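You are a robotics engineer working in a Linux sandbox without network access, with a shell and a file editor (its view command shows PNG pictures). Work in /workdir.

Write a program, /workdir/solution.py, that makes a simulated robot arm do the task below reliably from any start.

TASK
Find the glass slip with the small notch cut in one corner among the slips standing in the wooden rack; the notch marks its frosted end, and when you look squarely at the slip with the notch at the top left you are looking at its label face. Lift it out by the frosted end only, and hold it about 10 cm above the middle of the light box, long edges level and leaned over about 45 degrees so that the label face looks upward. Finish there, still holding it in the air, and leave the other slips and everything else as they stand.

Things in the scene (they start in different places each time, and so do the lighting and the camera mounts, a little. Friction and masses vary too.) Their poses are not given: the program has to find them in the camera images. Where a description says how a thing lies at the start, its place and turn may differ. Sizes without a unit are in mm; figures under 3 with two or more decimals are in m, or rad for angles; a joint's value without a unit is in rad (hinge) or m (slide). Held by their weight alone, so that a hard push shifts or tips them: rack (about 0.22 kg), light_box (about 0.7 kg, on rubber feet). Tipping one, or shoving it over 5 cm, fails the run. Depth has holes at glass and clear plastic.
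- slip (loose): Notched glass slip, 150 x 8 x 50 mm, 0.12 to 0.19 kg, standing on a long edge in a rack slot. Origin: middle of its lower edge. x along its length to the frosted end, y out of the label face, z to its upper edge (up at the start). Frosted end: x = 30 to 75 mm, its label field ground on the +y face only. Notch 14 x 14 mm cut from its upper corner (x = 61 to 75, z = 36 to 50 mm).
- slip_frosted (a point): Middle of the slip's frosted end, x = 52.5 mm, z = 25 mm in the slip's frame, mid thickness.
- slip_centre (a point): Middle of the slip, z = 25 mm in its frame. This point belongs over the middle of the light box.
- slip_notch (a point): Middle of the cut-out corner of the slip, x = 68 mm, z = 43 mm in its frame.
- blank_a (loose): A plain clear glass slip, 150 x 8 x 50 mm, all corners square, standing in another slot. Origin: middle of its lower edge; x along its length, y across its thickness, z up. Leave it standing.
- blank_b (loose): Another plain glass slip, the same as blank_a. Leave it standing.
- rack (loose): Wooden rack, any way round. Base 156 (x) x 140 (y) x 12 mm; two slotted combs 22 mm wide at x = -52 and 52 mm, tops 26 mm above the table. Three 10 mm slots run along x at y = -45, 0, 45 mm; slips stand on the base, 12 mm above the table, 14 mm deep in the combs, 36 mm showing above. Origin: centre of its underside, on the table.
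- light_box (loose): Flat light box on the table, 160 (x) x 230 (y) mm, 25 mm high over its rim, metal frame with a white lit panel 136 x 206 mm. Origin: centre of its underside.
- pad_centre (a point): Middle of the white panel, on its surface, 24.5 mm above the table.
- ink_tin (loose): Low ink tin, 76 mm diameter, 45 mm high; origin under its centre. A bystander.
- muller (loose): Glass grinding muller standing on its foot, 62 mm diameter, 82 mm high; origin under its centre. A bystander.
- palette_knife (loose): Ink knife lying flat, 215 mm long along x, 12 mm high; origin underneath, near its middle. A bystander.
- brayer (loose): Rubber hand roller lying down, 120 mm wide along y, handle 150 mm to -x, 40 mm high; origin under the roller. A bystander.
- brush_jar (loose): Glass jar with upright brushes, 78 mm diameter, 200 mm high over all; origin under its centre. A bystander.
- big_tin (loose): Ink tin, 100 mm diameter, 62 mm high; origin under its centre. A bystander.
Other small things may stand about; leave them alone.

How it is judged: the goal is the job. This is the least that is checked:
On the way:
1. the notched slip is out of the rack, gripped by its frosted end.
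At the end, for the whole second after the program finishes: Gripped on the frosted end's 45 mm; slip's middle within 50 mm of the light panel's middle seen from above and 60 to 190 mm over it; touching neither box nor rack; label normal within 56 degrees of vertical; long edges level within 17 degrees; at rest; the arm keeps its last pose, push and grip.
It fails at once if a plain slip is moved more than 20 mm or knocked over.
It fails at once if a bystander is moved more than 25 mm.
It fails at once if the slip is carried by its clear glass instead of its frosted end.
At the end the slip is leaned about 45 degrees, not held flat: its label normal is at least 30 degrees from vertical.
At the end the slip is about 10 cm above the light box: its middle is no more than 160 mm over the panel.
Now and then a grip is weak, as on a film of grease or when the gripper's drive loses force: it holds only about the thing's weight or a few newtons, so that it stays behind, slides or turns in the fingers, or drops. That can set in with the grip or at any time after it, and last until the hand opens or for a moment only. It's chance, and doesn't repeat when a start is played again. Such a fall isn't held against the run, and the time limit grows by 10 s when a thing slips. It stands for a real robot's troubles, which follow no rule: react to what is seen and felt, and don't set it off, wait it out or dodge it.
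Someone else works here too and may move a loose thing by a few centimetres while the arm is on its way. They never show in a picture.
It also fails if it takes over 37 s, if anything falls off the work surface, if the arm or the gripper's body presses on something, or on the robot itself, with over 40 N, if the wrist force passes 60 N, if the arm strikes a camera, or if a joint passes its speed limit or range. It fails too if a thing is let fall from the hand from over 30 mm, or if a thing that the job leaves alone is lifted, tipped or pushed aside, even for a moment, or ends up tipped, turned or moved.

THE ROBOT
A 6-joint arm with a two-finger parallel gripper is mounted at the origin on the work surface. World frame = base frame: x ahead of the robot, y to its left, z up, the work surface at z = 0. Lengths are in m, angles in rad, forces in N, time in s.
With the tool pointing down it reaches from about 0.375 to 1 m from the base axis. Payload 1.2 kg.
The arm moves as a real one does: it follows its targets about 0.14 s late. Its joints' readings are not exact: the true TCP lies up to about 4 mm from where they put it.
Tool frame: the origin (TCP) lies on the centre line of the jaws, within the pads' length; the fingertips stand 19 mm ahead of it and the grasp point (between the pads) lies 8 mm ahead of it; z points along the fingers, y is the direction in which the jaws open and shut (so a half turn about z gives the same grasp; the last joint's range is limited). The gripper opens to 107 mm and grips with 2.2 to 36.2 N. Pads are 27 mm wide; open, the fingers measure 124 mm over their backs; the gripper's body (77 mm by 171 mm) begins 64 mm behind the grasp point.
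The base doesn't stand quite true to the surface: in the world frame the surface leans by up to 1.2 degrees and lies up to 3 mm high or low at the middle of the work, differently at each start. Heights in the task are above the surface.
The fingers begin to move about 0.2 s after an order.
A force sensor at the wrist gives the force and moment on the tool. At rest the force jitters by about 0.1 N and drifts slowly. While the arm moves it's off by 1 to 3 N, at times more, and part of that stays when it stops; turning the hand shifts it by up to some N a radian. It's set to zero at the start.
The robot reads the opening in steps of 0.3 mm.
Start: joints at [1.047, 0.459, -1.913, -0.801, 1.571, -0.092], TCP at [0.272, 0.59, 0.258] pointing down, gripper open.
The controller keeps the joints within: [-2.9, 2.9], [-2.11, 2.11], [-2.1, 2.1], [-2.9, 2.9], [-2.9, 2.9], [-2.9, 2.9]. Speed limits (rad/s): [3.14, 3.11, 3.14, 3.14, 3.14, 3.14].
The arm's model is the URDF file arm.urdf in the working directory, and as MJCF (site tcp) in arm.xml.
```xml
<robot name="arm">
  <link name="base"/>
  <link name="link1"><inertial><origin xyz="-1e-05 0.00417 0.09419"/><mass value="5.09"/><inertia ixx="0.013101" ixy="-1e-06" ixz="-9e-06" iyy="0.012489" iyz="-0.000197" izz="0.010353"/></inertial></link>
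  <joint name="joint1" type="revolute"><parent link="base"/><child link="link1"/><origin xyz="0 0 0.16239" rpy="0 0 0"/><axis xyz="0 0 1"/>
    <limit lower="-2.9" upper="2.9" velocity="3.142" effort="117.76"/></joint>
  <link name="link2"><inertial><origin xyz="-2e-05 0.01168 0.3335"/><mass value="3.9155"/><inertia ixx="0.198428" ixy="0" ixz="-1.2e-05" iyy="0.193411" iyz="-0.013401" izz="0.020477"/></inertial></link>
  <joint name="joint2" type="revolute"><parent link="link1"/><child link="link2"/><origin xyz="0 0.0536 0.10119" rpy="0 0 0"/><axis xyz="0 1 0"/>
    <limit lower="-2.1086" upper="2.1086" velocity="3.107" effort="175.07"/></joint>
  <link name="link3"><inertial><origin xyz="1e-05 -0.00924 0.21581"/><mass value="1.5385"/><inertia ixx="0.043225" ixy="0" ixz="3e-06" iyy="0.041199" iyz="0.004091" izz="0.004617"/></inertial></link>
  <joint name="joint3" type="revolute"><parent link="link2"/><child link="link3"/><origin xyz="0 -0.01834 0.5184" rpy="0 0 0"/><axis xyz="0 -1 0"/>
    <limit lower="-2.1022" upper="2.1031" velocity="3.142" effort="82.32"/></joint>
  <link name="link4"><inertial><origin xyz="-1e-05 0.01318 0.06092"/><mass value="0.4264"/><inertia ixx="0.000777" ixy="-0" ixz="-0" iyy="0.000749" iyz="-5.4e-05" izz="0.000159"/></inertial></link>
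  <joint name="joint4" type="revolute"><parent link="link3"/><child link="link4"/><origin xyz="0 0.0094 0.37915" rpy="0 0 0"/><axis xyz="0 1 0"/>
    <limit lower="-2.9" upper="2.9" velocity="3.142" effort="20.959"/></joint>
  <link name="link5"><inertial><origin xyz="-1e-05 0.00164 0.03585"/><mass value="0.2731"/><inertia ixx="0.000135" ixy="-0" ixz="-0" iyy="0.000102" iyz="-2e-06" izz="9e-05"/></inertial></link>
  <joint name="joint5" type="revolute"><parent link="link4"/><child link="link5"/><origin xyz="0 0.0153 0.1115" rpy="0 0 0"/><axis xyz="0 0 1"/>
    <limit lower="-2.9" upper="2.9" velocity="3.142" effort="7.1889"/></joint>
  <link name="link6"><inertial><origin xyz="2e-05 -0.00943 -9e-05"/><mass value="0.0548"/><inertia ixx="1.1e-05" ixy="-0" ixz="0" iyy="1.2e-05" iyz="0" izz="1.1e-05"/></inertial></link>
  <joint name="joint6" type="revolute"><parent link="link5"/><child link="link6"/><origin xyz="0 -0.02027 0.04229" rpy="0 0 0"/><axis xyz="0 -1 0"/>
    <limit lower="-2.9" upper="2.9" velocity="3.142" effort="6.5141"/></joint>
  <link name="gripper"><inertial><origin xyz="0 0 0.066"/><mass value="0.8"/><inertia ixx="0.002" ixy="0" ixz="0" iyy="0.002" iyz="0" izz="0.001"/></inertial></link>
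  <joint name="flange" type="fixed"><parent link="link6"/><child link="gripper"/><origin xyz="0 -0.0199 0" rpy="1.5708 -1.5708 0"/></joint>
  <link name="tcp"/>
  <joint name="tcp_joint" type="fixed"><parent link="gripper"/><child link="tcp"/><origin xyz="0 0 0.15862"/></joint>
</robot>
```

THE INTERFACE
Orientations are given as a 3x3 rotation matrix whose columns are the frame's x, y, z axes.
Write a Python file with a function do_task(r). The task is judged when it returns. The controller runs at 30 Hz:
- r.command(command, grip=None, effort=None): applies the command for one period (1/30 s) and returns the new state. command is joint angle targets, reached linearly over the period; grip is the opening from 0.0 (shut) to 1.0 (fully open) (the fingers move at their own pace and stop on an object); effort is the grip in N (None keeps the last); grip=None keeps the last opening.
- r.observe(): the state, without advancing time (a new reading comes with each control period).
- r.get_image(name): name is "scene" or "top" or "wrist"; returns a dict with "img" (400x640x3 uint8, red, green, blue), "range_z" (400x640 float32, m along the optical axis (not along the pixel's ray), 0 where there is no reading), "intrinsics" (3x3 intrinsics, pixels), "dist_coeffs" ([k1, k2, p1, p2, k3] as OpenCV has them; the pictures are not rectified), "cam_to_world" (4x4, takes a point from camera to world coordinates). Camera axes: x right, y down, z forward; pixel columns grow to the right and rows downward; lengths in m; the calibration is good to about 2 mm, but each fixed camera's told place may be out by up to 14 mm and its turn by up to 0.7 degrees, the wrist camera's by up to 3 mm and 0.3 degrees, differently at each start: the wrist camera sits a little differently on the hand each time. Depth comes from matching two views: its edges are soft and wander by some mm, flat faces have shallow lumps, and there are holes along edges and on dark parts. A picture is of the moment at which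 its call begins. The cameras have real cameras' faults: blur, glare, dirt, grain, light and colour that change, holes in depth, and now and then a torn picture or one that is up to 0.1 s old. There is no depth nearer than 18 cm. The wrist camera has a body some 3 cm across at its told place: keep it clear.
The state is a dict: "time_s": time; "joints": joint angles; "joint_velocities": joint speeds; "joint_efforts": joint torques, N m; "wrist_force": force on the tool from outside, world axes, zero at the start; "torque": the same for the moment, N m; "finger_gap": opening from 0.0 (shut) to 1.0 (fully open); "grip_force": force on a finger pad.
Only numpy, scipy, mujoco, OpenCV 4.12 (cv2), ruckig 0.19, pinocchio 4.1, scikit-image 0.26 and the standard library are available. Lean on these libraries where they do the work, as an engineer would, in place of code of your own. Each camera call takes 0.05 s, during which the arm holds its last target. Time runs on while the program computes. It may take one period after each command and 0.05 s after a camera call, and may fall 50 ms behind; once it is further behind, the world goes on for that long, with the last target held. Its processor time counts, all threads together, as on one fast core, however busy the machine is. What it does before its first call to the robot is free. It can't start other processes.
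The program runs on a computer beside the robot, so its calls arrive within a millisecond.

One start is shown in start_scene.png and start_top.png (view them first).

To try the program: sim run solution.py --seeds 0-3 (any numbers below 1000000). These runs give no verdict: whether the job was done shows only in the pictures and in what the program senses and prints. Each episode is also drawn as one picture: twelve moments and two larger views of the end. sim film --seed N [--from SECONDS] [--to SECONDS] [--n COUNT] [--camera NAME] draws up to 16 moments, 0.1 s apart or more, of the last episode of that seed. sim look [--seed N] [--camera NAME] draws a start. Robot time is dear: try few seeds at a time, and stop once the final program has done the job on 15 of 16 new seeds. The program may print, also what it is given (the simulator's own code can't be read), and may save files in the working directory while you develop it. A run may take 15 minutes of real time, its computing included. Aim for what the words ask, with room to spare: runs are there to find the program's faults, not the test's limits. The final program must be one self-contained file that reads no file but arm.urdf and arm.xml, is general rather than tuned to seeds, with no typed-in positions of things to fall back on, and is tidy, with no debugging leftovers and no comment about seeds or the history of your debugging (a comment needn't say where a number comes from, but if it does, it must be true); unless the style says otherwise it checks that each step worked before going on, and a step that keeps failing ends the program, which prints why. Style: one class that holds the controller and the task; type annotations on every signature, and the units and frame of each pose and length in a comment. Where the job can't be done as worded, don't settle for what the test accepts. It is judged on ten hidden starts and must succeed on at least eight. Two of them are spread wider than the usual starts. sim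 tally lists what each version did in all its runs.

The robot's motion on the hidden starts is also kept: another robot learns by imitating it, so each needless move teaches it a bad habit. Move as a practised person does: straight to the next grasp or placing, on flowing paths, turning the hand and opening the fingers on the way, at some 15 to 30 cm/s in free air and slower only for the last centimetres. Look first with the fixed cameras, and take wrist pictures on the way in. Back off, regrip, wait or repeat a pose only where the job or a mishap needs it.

```bash
cd /workdir; ls -la; cat arm.xml; sim --help; nproc
```

View /workdir/start_scene.png

View /workdir/start_top.png

```text
total 880
drwxr-xr-x  3 agent agent   4096 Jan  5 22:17 .
drwxr-xr-x 23 root  root    4096 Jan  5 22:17 ..
-rw-r--r--  1 agent agent   3038 Jan  1  1970 arm.urdf
-rw-r--r--  1 agent agent   2074 Jan  1  1970 arm.xml
drwxr-xr-x  2 agent agent   4096 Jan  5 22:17 pics
-rw-r--r--  1 agent agent 432380 Jan  1  1970 start_scene.png
-rw-r--r--  1 agent agent 445980 Jan  1  1970 start_top.png
<mujoco model="arm">
  <compiler angle="radian" eulerseq="XYZ"/>
  <worldbody>
    <body name="link1" pos="0 0 0.16239" euler="0 0 0">
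      <joint name="joint1" axis="0 0 1" range="-2.9 2.9" armature="2.62"/>
      <inertial pos="-1e-05 0.00417 0.09419" mass="5.09" fullinertia="0.013101 0.012489 0.010353 -1e-06 -9e-06 -0.000197"/>
      <body name="link2" pos="0 0.0536 0.10119" euler="0 0 0">
        <joint name="joint2" axis="0 1 0" range="-2.1086 2.1086" armature="6.61"/>
        <inertial pos="-2e-05 0.01168 0.3335" mass="3.9155" fullinertia="0.198428 0.193411 0.020477 0 -1.2e-05 -0.013401"/>
        <body name="link3" pos="0 -0.01834 0.5184" euler="0 0 0">
          <joint name="joint3" axis="0 -1 0" range="-2.1022 2.1031" armature="0.94"/>
          <inertial pos="1e-05 -0.00924 0.21581" mass="1.5385" fullinertia="0.043225 0.041199 0.004617 0 3e-06 0.004091"/>
          <body name="link4" pos="0 0.0094 0.37915" euler="0 0 0">
            <joint name="joint4" axis="0 1 0" range="-2.9 2.9" armature="0.122"/>
            <inertial pos="-1e-05 0.01318 0.06092" mass="0.4264" fullinertia="0.000777 0.000749 0.000159 -0 -0 -5.4e-05"/>
            <body name="link5" pos="0 0.0153 0.1115" euler="0 0 0">
              <joint name="joint5" axis="0 0 1" range="-2.9 2.9" armature="0.0224"/>
              <inertial pos="-1e-05 0.00164 0.03585" mass="0.2731" fullinertia="0.000135 0.000102 9e-05 -0 -0 -2e-06"/>
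              <body name="link6" pos="0 -0.02027 0.04229" euler="0 0 0">
                <joint name="joint6" axis="0 -1 0" range="-2.9 2.9" armature="0.013"/>
                <inertial pos="2e-05 -0.00943 -9e-05" mass="0.0548" fullinertia="1.1e-05 1.2e-05 1.1e-05 -0 0 0"/>
                <body name="gripper" pos="0 -0.0199 0" euler="1.5708 -1.5708 0">
                  <inertial pos="0 0 0.066" mass="0.8" diaginertia="0.002 0.002 0.001"/>
                  <site name="tcp" pos="0 0 0.15862"/>
                </body>
              </body>
            </body>
          </body>
        </body>
      </body>
    </body>
  </worldbody>
</mujoco>usage: sim [-h] {run,look,film,tally} ...

positional arguments:
  {run,look,film,tally}

options:
  -h, --help            show this help message and exit
4
```

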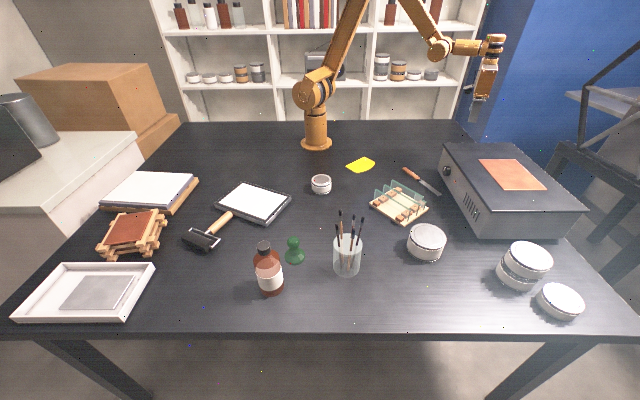

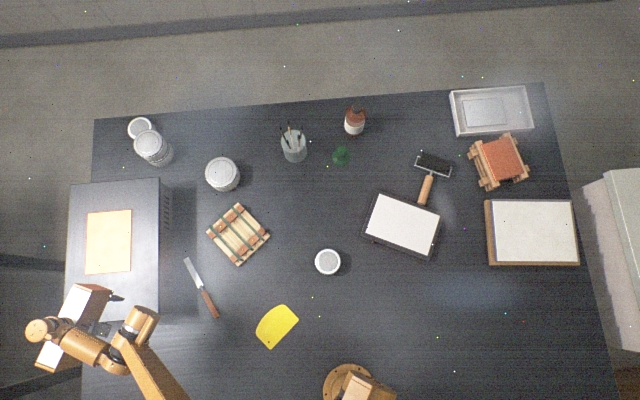

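```bash
cd /workdir; for c in run look film tally; do sim $c --help; done; ls pics; python -c "
import cv2
for n,(x,y) in (('scene',(400,205)),('top',(238,235))):
    im=cv2.imread(f'start_{n}.png'); cv2.imwrite(f'/tmp/{n}.png',cv2.resize(im[y-50:y+50,x-60:x+60],None,fx=7,fy=7,interpolation=cv2.INTER_CUBIC))
import numpy as np
cv2.imwrite('/tmp/c.png',np.hstack([cv2.imread('/tmp/scene.png'),cv2.imread('/tmp/top.png')]))
"; python -c "import matplotlib; print(matplotlib.__version__)"
```

View /tmp/c.png

```text
usage: sim run [-h] [--seeds SEEDS] [--film] program

positional arguments:
  program

options:
  -h, --help     show this help message and exit
  --seeds SEEDS
  --film
usage: sim look [-h] [--seed SEED] [--camera CAMERA]

options:
  -h, --help       show this help message and exit
  --seed SEED
  --camera CAMERA
usage: sim film [-h] [--seed SEED] [--from START] [--to STOP] [--n N]
                [--camera CAMERA]

options:
  -h, --help       show this help message and exit
  --seed SEED
  --from START
  --to STOP
  --n N
  --camera CAMERA
usage: sim tally [-h] [program]

positional arguments:
  program

options:
  -h, --help  show this help message and exit
Traceback (most recent call last):
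  File "<string>", line 1, in <module>
    import matplotlib; print(matplotlib.__version__)
    ^^^^^^^^^^^^^^^^^
ModuleNotFoundError: No module named 'matplotlib'
```

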